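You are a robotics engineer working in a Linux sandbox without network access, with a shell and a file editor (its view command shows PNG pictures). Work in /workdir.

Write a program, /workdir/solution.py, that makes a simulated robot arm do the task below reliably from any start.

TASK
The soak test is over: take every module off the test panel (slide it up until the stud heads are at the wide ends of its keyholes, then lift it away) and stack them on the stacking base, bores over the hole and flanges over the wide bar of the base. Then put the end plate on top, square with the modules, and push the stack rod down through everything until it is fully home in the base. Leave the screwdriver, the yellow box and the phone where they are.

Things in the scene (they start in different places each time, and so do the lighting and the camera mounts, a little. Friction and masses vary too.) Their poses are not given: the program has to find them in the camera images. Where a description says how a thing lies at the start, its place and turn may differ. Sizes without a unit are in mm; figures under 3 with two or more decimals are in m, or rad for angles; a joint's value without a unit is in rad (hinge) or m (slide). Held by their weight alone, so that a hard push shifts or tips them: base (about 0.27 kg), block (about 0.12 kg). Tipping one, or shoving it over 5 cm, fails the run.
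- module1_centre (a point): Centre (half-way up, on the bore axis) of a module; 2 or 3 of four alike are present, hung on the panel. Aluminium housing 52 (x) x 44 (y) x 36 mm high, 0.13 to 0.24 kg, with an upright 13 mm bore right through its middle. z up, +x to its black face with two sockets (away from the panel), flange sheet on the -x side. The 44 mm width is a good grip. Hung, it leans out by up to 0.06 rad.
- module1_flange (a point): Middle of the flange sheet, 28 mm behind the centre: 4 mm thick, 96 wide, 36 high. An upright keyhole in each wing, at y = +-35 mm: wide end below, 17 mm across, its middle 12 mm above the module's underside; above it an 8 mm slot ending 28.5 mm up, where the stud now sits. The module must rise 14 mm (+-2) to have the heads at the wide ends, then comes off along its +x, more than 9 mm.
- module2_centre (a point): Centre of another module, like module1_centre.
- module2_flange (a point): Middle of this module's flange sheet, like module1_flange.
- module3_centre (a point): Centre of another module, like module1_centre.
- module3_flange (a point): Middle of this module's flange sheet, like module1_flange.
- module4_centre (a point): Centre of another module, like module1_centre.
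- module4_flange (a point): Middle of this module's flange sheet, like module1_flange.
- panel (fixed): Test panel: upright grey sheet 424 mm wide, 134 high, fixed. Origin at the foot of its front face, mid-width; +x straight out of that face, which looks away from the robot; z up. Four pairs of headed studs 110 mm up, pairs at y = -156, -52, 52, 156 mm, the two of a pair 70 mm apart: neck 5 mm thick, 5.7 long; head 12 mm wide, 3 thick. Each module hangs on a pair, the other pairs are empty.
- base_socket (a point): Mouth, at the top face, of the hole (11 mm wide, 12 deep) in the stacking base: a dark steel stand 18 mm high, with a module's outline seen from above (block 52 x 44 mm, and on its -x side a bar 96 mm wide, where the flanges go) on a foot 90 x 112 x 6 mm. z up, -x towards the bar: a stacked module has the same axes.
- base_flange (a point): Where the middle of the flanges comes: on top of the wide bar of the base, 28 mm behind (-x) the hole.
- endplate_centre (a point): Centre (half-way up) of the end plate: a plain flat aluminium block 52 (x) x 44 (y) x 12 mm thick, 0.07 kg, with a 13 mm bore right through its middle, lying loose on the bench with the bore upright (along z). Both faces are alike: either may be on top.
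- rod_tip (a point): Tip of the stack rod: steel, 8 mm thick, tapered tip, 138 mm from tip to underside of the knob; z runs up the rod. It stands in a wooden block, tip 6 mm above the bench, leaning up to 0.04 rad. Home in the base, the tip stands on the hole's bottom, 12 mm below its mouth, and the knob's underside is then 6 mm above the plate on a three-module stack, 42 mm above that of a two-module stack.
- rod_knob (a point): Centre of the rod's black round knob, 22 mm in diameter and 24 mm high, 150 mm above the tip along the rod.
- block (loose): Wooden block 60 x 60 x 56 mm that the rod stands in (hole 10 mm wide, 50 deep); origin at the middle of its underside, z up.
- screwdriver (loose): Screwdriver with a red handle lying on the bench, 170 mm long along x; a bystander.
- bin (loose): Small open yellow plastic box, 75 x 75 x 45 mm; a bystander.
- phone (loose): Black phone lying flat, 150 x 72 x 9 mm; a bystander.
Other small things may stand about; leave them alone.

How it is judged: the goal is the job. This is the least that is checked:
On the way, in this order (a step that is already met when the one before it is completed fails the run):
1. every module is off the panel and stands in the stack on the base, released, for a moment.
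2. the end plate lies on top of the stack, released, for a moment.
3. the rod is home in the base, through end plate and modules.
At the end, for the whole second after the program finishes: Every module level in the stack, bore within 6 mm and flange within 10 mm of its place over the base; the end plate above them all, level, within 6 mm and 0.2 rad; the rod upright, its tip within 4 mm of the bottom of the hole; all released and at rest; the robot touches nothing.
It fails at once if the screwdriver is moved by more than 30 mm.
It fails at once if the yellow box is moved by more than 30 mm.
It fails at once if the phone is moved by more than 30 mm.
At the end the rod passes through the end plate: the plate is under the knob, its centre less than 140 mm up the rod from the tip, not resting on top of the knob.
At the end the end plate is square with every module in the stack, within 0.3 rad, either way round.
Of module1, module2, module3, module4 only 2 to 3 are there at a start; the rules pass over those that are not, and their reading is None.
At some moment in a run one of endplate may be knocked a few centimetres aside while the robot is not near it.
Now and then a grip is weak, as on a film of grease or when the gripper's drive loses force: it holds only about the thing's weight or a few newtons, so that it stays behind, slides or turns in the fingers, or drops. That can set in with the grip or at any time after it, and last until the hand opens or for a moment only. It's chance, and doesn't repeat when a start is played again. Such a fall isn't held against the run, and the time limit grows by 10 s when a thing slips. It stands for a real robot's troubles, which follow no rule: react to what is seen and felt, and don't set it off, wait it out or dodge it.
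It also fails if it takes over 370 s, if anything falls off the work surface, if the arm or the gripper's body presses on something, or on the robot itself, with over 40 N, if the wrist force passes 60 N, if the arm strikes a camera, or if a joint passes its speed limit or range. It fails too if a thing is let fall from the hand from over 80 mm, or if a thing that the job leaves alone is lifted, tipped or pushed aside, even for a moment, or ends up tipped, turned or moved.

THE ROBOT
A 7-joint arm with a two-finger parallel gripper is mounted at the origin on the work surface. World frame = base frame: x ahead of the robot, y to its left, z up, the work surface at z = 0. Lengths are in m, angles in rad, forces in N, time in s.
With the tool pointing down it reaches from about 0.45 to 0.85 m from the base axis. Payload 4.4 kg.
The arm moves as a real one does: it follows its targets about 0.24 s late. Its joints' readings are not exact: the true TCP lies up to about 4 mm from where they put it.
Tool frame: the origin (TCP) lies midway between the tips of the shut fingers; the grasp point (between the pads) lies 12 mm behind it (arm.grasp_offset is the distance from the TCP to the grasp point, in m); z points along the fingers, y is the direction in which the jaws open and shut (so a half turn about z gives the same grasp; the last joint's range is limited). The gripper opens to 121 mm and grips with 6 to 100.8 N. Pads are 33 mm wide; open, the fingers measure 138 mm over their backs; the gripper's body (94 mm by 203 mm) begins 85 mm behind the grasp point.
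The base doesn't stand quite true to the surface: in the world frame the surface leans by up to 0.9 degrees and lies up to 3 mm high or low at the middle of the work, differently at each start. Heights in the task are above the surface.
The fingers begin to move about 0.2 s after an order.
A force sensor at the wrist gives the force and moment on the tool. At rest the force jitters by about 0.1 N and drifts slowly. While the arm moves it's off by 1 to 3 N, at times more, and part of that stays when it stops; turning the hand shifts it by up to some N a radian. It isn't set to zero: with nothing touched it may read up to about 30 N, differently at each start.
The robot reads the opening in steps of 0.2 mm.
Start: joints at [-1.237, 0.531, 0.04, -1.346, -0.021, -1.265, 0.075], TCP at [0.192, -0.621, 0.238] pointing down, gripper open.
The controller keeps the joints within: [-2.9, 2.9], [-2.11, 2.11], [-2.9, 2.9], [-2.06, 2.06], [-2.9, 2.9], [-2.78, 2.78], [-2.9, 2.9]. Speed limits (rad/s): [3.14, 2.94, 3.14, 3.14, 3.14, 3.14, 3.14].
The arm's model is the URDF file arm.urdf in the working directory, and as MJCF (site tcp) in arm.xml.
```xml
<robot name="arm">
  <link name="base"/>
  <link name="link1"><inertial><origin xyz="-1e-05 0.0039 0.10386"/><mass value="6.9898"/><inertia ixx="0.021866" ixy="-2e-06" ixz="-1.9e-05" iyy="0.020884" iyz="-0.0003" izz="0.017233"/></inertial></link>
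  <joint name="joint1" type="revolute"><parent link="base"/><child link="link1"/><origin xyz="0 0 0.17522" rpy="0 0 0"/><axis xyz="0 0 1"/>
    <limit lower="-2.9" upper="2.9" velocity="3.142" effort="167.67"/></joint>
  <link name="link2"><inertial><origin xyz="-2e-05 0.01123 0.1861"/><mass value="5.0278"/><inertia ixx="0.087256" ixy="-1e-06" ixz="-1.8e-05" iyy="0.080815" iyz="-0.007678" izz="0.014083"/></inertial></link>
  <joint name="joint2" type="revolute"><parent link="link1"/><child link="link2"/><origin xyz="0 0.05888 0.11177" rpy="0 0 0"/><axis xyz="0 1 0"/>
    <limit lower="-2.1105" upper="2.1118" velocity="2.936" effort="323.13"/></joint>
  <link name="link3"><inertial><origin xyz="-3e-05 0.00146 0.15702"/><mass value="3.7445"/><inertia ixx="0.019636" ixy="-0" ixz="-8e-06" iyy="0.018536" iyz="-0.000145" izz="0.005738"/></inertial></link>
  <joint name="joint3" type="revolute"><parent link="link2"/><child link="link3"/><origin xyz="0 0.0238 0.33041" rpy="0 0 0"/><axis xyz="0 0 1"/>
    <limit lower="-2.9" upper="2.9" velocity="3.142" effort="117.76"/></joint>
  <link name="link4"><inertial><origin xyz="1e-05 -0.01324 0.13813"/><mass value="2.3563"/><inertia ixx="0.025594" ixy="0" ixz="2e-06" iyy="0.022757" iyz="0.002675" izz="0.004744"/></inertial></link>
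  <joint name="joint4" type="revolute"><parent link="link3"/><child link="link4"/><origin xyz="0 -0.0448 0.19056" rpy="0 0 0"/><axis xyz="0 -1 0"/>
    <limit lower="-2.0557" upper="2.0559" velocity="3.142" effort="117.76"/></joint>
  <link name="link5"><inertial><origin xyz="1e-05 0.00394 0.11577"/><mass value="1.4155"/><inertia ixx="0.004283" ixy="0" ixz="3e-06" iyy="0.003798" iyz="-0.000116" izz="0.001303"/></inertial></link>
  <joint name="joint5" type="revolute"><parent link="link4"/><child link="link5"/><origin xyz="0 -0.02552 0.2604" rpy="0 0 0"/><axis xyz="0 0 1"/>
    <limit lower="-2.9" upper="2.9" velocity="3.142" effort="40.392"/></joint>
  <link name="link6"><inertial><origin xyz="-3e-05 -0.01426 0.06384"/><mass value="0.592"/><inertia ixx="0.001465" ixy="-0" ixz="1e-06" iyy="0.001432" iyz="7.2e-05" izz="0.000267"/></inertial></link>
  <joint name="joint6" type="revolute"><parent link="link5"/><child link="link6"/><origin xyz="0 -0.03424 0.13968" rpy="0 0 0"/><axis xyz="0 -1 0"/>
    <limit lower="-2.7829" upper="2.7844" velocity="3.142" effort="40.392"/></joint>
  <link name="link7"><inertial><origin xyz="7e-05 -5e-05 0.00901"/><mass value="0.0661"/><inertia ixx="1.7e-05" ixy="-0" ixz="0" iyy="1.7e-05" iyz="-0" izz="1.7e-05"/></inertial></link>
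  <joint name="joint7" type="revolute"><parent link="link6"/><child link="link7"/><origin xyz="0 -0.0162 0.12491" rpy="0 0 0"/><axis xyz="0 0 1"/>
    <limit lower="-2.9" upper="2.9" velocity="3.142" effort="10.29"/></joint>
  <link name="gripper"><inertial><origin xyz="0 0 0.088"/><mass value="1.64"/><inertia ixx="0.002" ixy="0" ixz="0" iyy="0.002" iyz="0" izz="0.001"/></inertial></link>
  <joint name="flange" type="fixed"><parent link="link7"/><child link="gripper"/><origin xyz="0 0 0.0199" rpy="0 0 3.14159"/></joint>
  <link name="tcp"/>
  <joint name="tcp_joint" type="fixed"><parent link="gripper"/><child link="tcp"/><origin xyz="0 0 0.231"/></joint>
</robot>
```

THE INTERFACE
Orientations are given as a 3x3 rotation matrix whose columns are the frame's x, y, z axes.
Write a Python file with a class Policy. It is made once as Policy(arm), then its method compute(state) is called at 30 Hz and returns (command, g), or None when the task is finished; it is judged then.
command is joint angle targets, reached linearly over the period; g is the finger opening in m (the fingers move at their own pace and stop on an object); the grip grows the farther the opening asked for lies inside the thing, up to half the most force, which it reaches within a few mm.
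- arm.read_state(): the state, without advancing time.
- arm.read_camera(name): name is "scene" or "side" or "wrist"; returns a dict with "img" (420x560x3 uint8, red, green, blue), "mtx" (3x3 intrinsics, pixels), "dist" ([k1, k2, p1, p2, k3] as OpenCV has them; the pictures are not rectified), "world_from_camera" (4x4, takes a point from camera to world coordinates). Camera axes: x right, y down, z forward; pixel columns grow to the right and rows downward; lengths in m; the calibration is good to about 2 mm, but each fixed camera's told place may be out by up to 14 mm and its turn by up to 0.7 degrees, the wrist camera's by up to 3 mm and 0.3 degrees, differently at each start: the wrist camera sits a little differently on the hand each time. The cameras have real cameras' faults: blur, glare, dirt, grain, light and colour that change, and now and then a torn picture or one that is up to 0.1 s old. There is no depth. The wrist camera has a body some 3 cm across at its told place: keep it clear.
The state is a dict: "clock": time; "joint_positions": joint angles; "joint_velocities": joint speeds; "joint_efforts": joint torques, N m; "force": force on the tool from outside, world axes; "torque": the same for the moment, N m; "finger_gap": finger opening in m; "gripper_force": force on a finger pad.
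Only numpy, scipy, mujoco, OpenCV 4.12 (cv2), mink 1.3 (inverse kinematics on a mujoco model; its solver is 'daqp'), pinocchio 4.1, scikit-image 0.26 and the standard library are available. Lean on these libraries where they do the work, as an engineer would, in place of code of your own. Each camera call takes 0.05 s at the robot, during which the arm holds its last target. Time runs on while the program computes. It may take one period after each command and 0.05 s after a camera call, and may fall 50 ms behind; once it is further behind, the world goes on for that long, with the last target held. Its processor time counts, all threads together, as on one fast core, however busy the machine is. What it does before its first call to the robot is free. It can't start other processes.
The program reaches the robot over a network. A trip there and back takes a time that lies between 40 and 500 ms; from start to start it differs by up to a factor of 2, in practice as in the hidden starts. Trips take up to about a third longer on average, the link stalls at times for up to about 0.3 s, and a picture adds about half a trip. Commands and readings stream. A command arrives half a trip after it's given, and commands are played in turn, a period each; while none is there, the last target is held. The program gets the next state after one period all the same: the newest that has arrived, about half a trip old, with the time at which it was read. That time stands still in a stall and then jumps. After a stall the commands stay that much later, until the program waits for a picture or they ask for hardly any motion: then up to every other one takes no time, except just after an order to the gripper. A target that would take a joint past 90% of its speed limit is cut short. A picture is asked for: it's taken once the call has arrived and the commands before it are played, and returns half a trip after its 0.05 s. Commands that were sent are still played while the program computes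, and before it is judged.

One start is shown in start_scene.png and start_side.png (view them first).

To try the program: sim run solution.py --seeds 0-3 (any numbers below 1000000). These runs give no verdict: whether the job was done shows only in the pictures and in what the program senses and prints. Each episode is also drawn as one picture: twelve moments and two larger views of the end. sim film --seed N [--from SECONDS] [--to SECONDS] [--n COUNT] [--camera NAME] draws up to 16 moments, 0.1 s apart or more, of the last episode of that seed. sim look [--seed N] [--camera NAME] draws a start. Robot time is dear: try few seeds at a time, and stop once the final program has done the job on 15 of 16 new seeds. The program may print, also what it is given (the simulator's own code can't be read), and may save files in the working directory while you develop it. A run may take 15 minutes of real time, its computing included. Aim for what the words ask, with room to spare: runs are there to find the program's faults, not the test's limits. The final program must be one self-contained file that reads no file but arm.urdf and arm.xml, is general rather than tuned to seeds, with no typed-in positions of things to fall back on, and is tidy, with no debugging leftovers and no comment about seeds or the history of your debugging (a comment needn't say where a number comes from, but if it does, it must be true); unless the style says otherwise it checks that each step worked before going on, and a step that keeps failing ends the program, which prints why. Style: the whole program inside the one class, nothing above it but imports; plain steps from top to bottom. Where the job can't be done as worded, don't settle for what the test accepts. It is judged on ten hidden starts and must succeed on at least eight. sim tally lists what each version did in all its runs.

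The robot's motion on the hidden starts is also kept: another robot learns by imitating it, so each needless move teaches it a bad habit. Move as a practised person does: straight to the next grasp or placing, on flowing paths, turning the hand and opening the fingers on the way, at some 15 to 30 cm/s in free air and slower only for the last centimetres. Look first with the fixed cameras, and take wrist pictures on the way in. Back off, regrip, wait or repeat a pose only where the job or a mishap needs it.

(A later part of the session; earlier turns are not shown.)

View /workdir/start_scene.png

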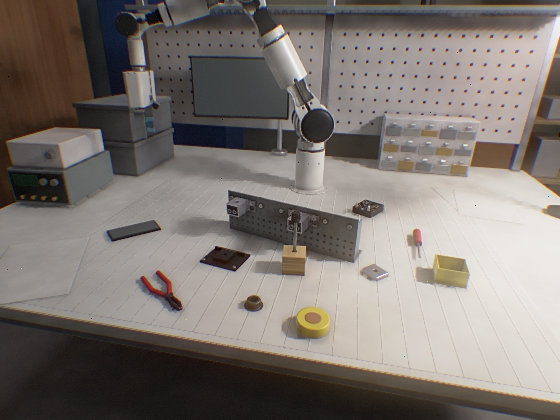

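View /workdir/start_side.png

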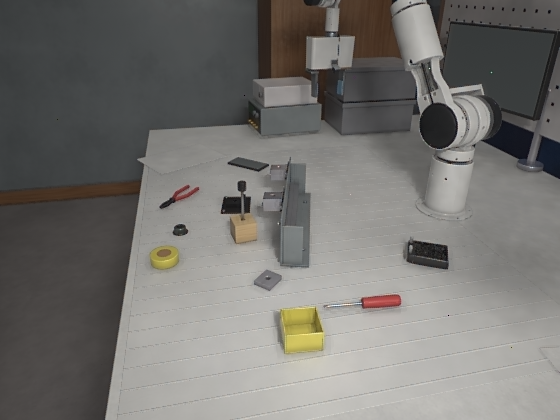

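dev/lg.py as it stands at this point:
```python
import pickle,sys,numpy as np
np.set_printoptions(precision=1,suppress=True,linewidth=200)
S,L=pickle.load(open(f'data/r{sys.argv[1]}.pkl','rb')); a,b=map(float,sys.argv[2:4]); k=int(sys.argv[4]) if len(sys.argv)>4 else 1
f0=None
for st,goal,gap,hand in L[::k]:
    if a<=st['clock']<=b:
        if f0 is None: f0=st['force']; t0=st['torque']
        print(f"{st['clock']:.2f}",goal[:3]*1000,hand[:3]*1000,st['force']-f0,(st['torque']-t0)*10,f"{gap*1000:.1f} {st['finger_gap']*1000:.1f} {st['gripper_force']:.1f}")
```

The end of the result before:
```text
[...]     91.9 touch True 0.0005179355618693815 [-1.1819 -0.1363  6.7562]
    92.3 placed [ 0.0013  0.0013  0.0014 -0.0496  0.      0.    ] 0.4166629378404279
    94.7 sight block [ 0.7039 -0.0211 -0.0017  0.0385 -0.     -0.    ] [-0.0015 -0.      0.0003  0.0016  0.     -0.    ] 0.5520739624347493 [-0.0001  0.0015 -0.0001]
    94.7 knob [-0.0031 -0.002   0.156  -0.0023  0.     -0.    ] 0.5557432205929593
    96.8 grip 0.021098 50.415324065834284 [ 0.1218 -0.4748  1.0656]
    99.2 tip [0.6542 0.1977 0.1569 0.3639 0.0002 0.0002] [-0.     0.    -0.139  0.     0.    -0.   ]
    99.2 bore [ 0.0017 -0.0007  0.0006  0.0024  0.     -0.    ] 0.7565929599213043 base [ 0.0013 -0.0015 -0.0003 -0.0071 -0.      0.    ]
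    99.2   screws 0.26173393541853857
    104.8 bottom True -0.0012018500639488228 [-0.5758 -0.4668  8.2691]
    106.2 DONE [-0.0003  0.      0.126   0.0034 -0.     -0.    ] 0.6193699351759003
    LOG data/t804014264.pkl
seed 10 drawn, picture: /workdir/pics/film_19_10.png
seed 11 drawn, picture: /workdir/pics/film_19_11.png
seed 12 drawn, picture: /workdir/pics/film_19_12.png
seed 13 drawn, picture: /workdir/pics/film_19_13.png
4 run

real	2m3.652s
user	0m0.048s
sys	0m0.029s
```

```bash
cd /workdir; cat > dev/pick.py <<'E'
import pickle,cv2,sys,numpy as np
# pick.py scale halfw seed:time ...   crop of wrist pictures nearest to the times
sc=float(sys.argv[1]); r=int(sys.argv[2]); ims=[]
for a in sys.argv[3:]:
    sd,t=a.split(':'); S,L=pickle.load(open(f'data/r{sd}.pkl','rb')); s=min(S,key=lambda s:abs(s['st']['clock']-float(t)))
    im=cv2.undistort(s['img'],s['mtx'],s['dist'])[...,::-1]; im=np.clip(im*(230/np.percentile(im,99)),0,255).astype('uint8')
    im=cv2.resize(im[max(295-2*r,0):295,max(295-r,0):295+r],None,fx=sc,fy=sc,interpolation=cv2.INTER_CUBIC); cv2.putText(im,a,(3,15),0,0.5,(0,0,255),1); ims.append(im)
cols=max(1,2000//ims[0].shape[1])
while len(ims)%cols: ims.append(ims[0]*0)
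cv2.imwrite('dev/m.png',np.vstack([np.hstack(ims[i:i+cols]) for i in range(0,len(ims),cols)]))
E
python dev/pick.py 3.2 75 10:91.3 11:71.5 12:48.1 13:99.2 10:99.3 11:77.9 12:54.4 13:106.2 11:38.4 10:44.9 13:72.3 13:11; sim film --seed 11 --from 32 --to 37.5 --n 12 --camera scene; sim film --seed 13 --from 49.5 --to 55 --n 12 --camera scene;  python dev/lg.py 13 7.8 10.5 3; python dev/lg.py 10 94 98 5
```

View /workdir/dev/m.png

View /workdir/pics/part_3_11.png

View /workdir/pics/part_4_13.png

```text
picture: /workdir/pics/part_3_11.png
picture: /workdir/pics/part_4_13.png
7.83 [585.2  90.6  97.5] [585.1  90.5  98.8] [0. 0. 0.] [0. 0. 0.] 39.0 55.4 0.0
7.92 [585.2  90.6  97.5] [585.2  90.5  98.3] [ 0.1 -0.2 -0. ] [0.1 0.  0.1] 39.0 44.7 0.0
8.03 [585.2  90.6 100.2] [585.3  90.6  98.2] [-0.9 -0.2  3.2] [-0.3  2.6  0.4] 39.0 43.9 50.4
8.11 [585.2  90.6 104.2] [585.3  90.6  98.2] [-1.3 -0.1  4.7] [-0.1  3.9  0.5] 39.0 43.9 50.4
8.22 [585.2  90.6 108.2] [585.3  90.6  98.1] [-1.5 -0.2  6.3] [-0.   5.   0.5] 39.0 43.9 50.4
8.32 [585.2  90.6 110.2] [585.3  90.6  98.1] [-1.6 -0.2  6.4] [0.1 5.4 0.6] 39.0 43.9 50.4
8.42 [585.2  90.6 111.2] [585.3  90.6  98.1] [-1.6 -0.2  6.3] [-0.   5.3  0.4] 39.0 43.9 50.4
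8.53 [585.7  90.7 111.5] [585.2  90.6  98.3] [ 1.  -0.2 -1.8] [ 0.  -3.6  0.5] 39.0 43.9 50.4
8.62 [587.   90.8 111.5] [585.2  90.6 100.4] [ 2.6 -0.  -2.7] [ 0.4 -7.4  0.3] 39.0 43.9 50.4
8.72 [588.4  90.9 111.5] [585.3  90.6 103.9] [ 1.9 -0.3 -2. ] [ 0.4 -6.4  0.1] 39.0 43.9 50.4
8.82 [589.8  90.9 111.5] [585.3  90.6 107.3] [ 1.3 -0.3 -2.3] [ 0.2 -5.5  0.1] 39.0 43.9 50.4
8.93 [590.3  91.  111.5] [585.3  90.6 109.6] [ 0.9  0.  -2.4] [ 0.2 -4.9  0.1] 39.0 43.9 50.4
9.03 [590.4  91.  111.5] [585.4  90.7 110.6] [ 0.2  0.  -2.3] [-0.  -1.3  0.1] 39.0 43.9 50.4
9.12 [591.   91.  111.5] [586.1  91.  111.5] [-0.4 -0.6 -1.6] [-0.2 -0.2 -0.1] 39.0 43.9 50.4
9.22 [592.4  91.1 111.5] [587.5  91.3 111.8] [-0.2 -0.1 -1.8] [-0.  -0.4  0.1] 39.0 43.9 50.4
9.32 [593.2  91.2 111.5] [588.8  91.6 111.6] [-0.4 -0.4 -2.5] [ 0.1 -0.5 -0. ] 39.0 43.9 50.4
9.43 [593.5  91.2 111.5] [589.5  91.7 111.4] [-0.4 -0.1 -2.1] [-0.  -0.5  0.1] 39.0 43.9 50.4
9.52 [595.   91.3 111.5] [590.2  91.7 111.5] [-0.4 -0.4 -2. ] [ 0.1 -0.1 -0. ] 39.0 43.9 50.4
9.62 [598.4  91.5 111.5] [591.4  91.6 111.5] [-0.2 -0.2 -1.9] [-0.1 -0.3  0.1] 39.0 43.9 29.3
9.72 [604.3  92.2 111.4] [592.3  91.5 111.5] [ 0.1 -0.2 -1.3] [ 0.3 -0.4 -0.2] 39.0 43.9 16.5
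9.82 [612.4  97.  109.7] [592.9  91.4 111.4] [-0.5 -0.4 -1.8] [ 0.  -0.4 -0. ] 39.0 43.7 50.4
9.92 [621.8 110.5 104.7] [594.1  91.4 111.5] [-0.3 -0.2 -1.8] [ 0.2  0.  -0.1] 39.0 43.7 50.4
10.03 [631.7 131.6  96.8] [596.7  91.5 111.7] [-0.9 -0.1 -1.9] [-0.   0.1 -0.1] 39.0 43.7 50.4
10.12 [641.6 154.8  88.1] [601.1  92.2 111.6] [-0.7 -0.3 -1.5] [-0.1  0.3 -0. ] 39.0 43.7 50.4
10.22 [650.5 175.8  80.2] [607.2  94.  110.7] [ 0.2 -1.  -2.2] [-1.6  0.  -0.1] 39.0 43.7 50.4
10.32 [656.1 189.   75.2] [615.3 101.6 107.7] [-1.4 -2.1 -1.1] [-1.7 -0.4  0. ] 39.0 43.7 50.4
10.43 [658.  193.4  73.5] [624.7 117.8 101.4] [-0.5 -2.3 -2.3] [-1.  -0.   0.1] 39.0 43.7 50.4
94.07 [624.2  94.6 234.6] [624.6  94.3 270.4] [0. 0. 0.] [0. 0. 0.] 16.0 21.1 50.4
94.22 [624.   94.7 221.5] [624.7  94.4 264.6] [ 0.1 -0.2 -0.9] [ 0. -0.  0.] 16.0 21.1 50.4
94.40 [623.9  94.7 208.4] [624.4  94.3 252.7] [ 0.6 -0.6 -0.9] [ 0.   0.  -0.2] 16.0 21.1 50.4
94.57 [623.8  94.8 195.3] [624.3  94.3 240. ] [ 0.4 -0.5 -0.5] [ 0.1  0.  -0.2] 16.0 21.1 50.4
94.72 [623.6  94.9 182.2] [624.2  94.3 227.8] [-0.2 -0.1 -0.6] [ 0.1 -0.   0.1] 16.0 21.1 50.4
94.90 [623.5  94.9 172.5] [624.1  94.2 214.1] [-0.2 -0.6  0.4] [ 0.1 -0.1 -0.1] 16.0 21.1 50.4
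95.07 [623.5  94.9 166.3] [624.   94.2 201. ] [ 0.2 -0.  -0.5] [-0.2 -0.  -0.1] 16.0 21.1 50.4
95.23 [623.5  94.9 160.8] [623.8  94.5 188. ] [ 0.2 -0.  -0.2] [-0.  -0.2 -0. ] 16.0 21.1 50.4
95.39 [623.5  94.9 159.2] [623.5  94.7 177.4] [ 0.4 -0.5 -0.1] [ 0.1  0.  -0.1] 16.0 21.1 50.4
95.56 [623.5  94.9 157.3] [623.6  94.8 169.9] [ 0.2 -0.6 -0.9] [ 0.  -0.1 -0.2] 16.0 21.1 50.4
95.73 [623.5  94.9 155.5] [623.5  94.8 163.7] [-0.4  0.3 -1.1] [-0.1 -0.1 -0.1] 16.0 21.1 50.4
95.89 [623.5  94.9 155.1] [623.6  94.8 160.6] [-0.  -0.5 -0.7] [-0.  -0.  -0.2] 16.0 21.1 50.4
96.07 [623.5  94.9 153.3] [623.6  94.9 158.4] [-0.  -0.6 -0.5] [ 0.1 -0.  -0. ] 16.0 21.1 50.4
96.23 [623.5  94.9 151.5] [623.6  95.  156.5] [-0.5 -0.3 -0.4] [ 0.1 -0.1 -0.1] 16.0 21.1 50.4
96.40 [623.5  94.9 149.9] [623.6  95.  155.4] [-0.2 -0.4 -0.4] [ 0.1 -0.2 -0.2] 16.0 21.1 50.4
96.57 [623.5  94.9 148.5] [623.6  95.  154. ] [-0.1 -0.5 -0.7] [ 0.   0.  -0.1] 16.0 21.1 50.4
96.73 [623.5  94.9 146.8] [623.5  95.  152.2] [-0.3 -0.6 -0.4] [ 0. -0. -0.] 16.0 21.1 50.4
96.90 [623.5  94.9 145.1] [623.5  95.  150.6] [-0.5 -0.5 -0.8] [-0.  -0.  -0.1] 16.0 21.1 50.4
97.05 [623.5  94.9 143.8] [623.5  95.  149.3] [-0.2 -0.4 -0.8] [0.1 0.  0.2] 16.0 21.1 50.4
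97.23 [623.5  94.9 142.1] [623.5  95.  147.6] [-0.1 -0.4 -0.8] [ 0.1 -0.1 -0.1] 16.0 21.1 50.4
97.40 [623.5  94.9 140.3] [623.5  95.  145.8] [-0.1 -0.4 -0.8] [ 0.2  0.  -0. ] 16.0 21.1 50.4
97.55 [623.5  94.9 139. ] [623.5  95.  144.5] [-0.1 -0.5 -0.7] [-0.   0.1 -0.1] 16.0 21.1 50.4
97.72 [623.5  94.9 138.6] [623.5  95.  142.9] [ 0.1 -0.4 -0.6] [ 0.  -0.1 -0.2] 50.0 21.1 50.4
97.88 [623.5  94.9 138.6] [624.1  95.1 142.4] [-1.9 -0.5 11.7] [0.3 5.7 0.1] 50.0 21.1 50.4
```

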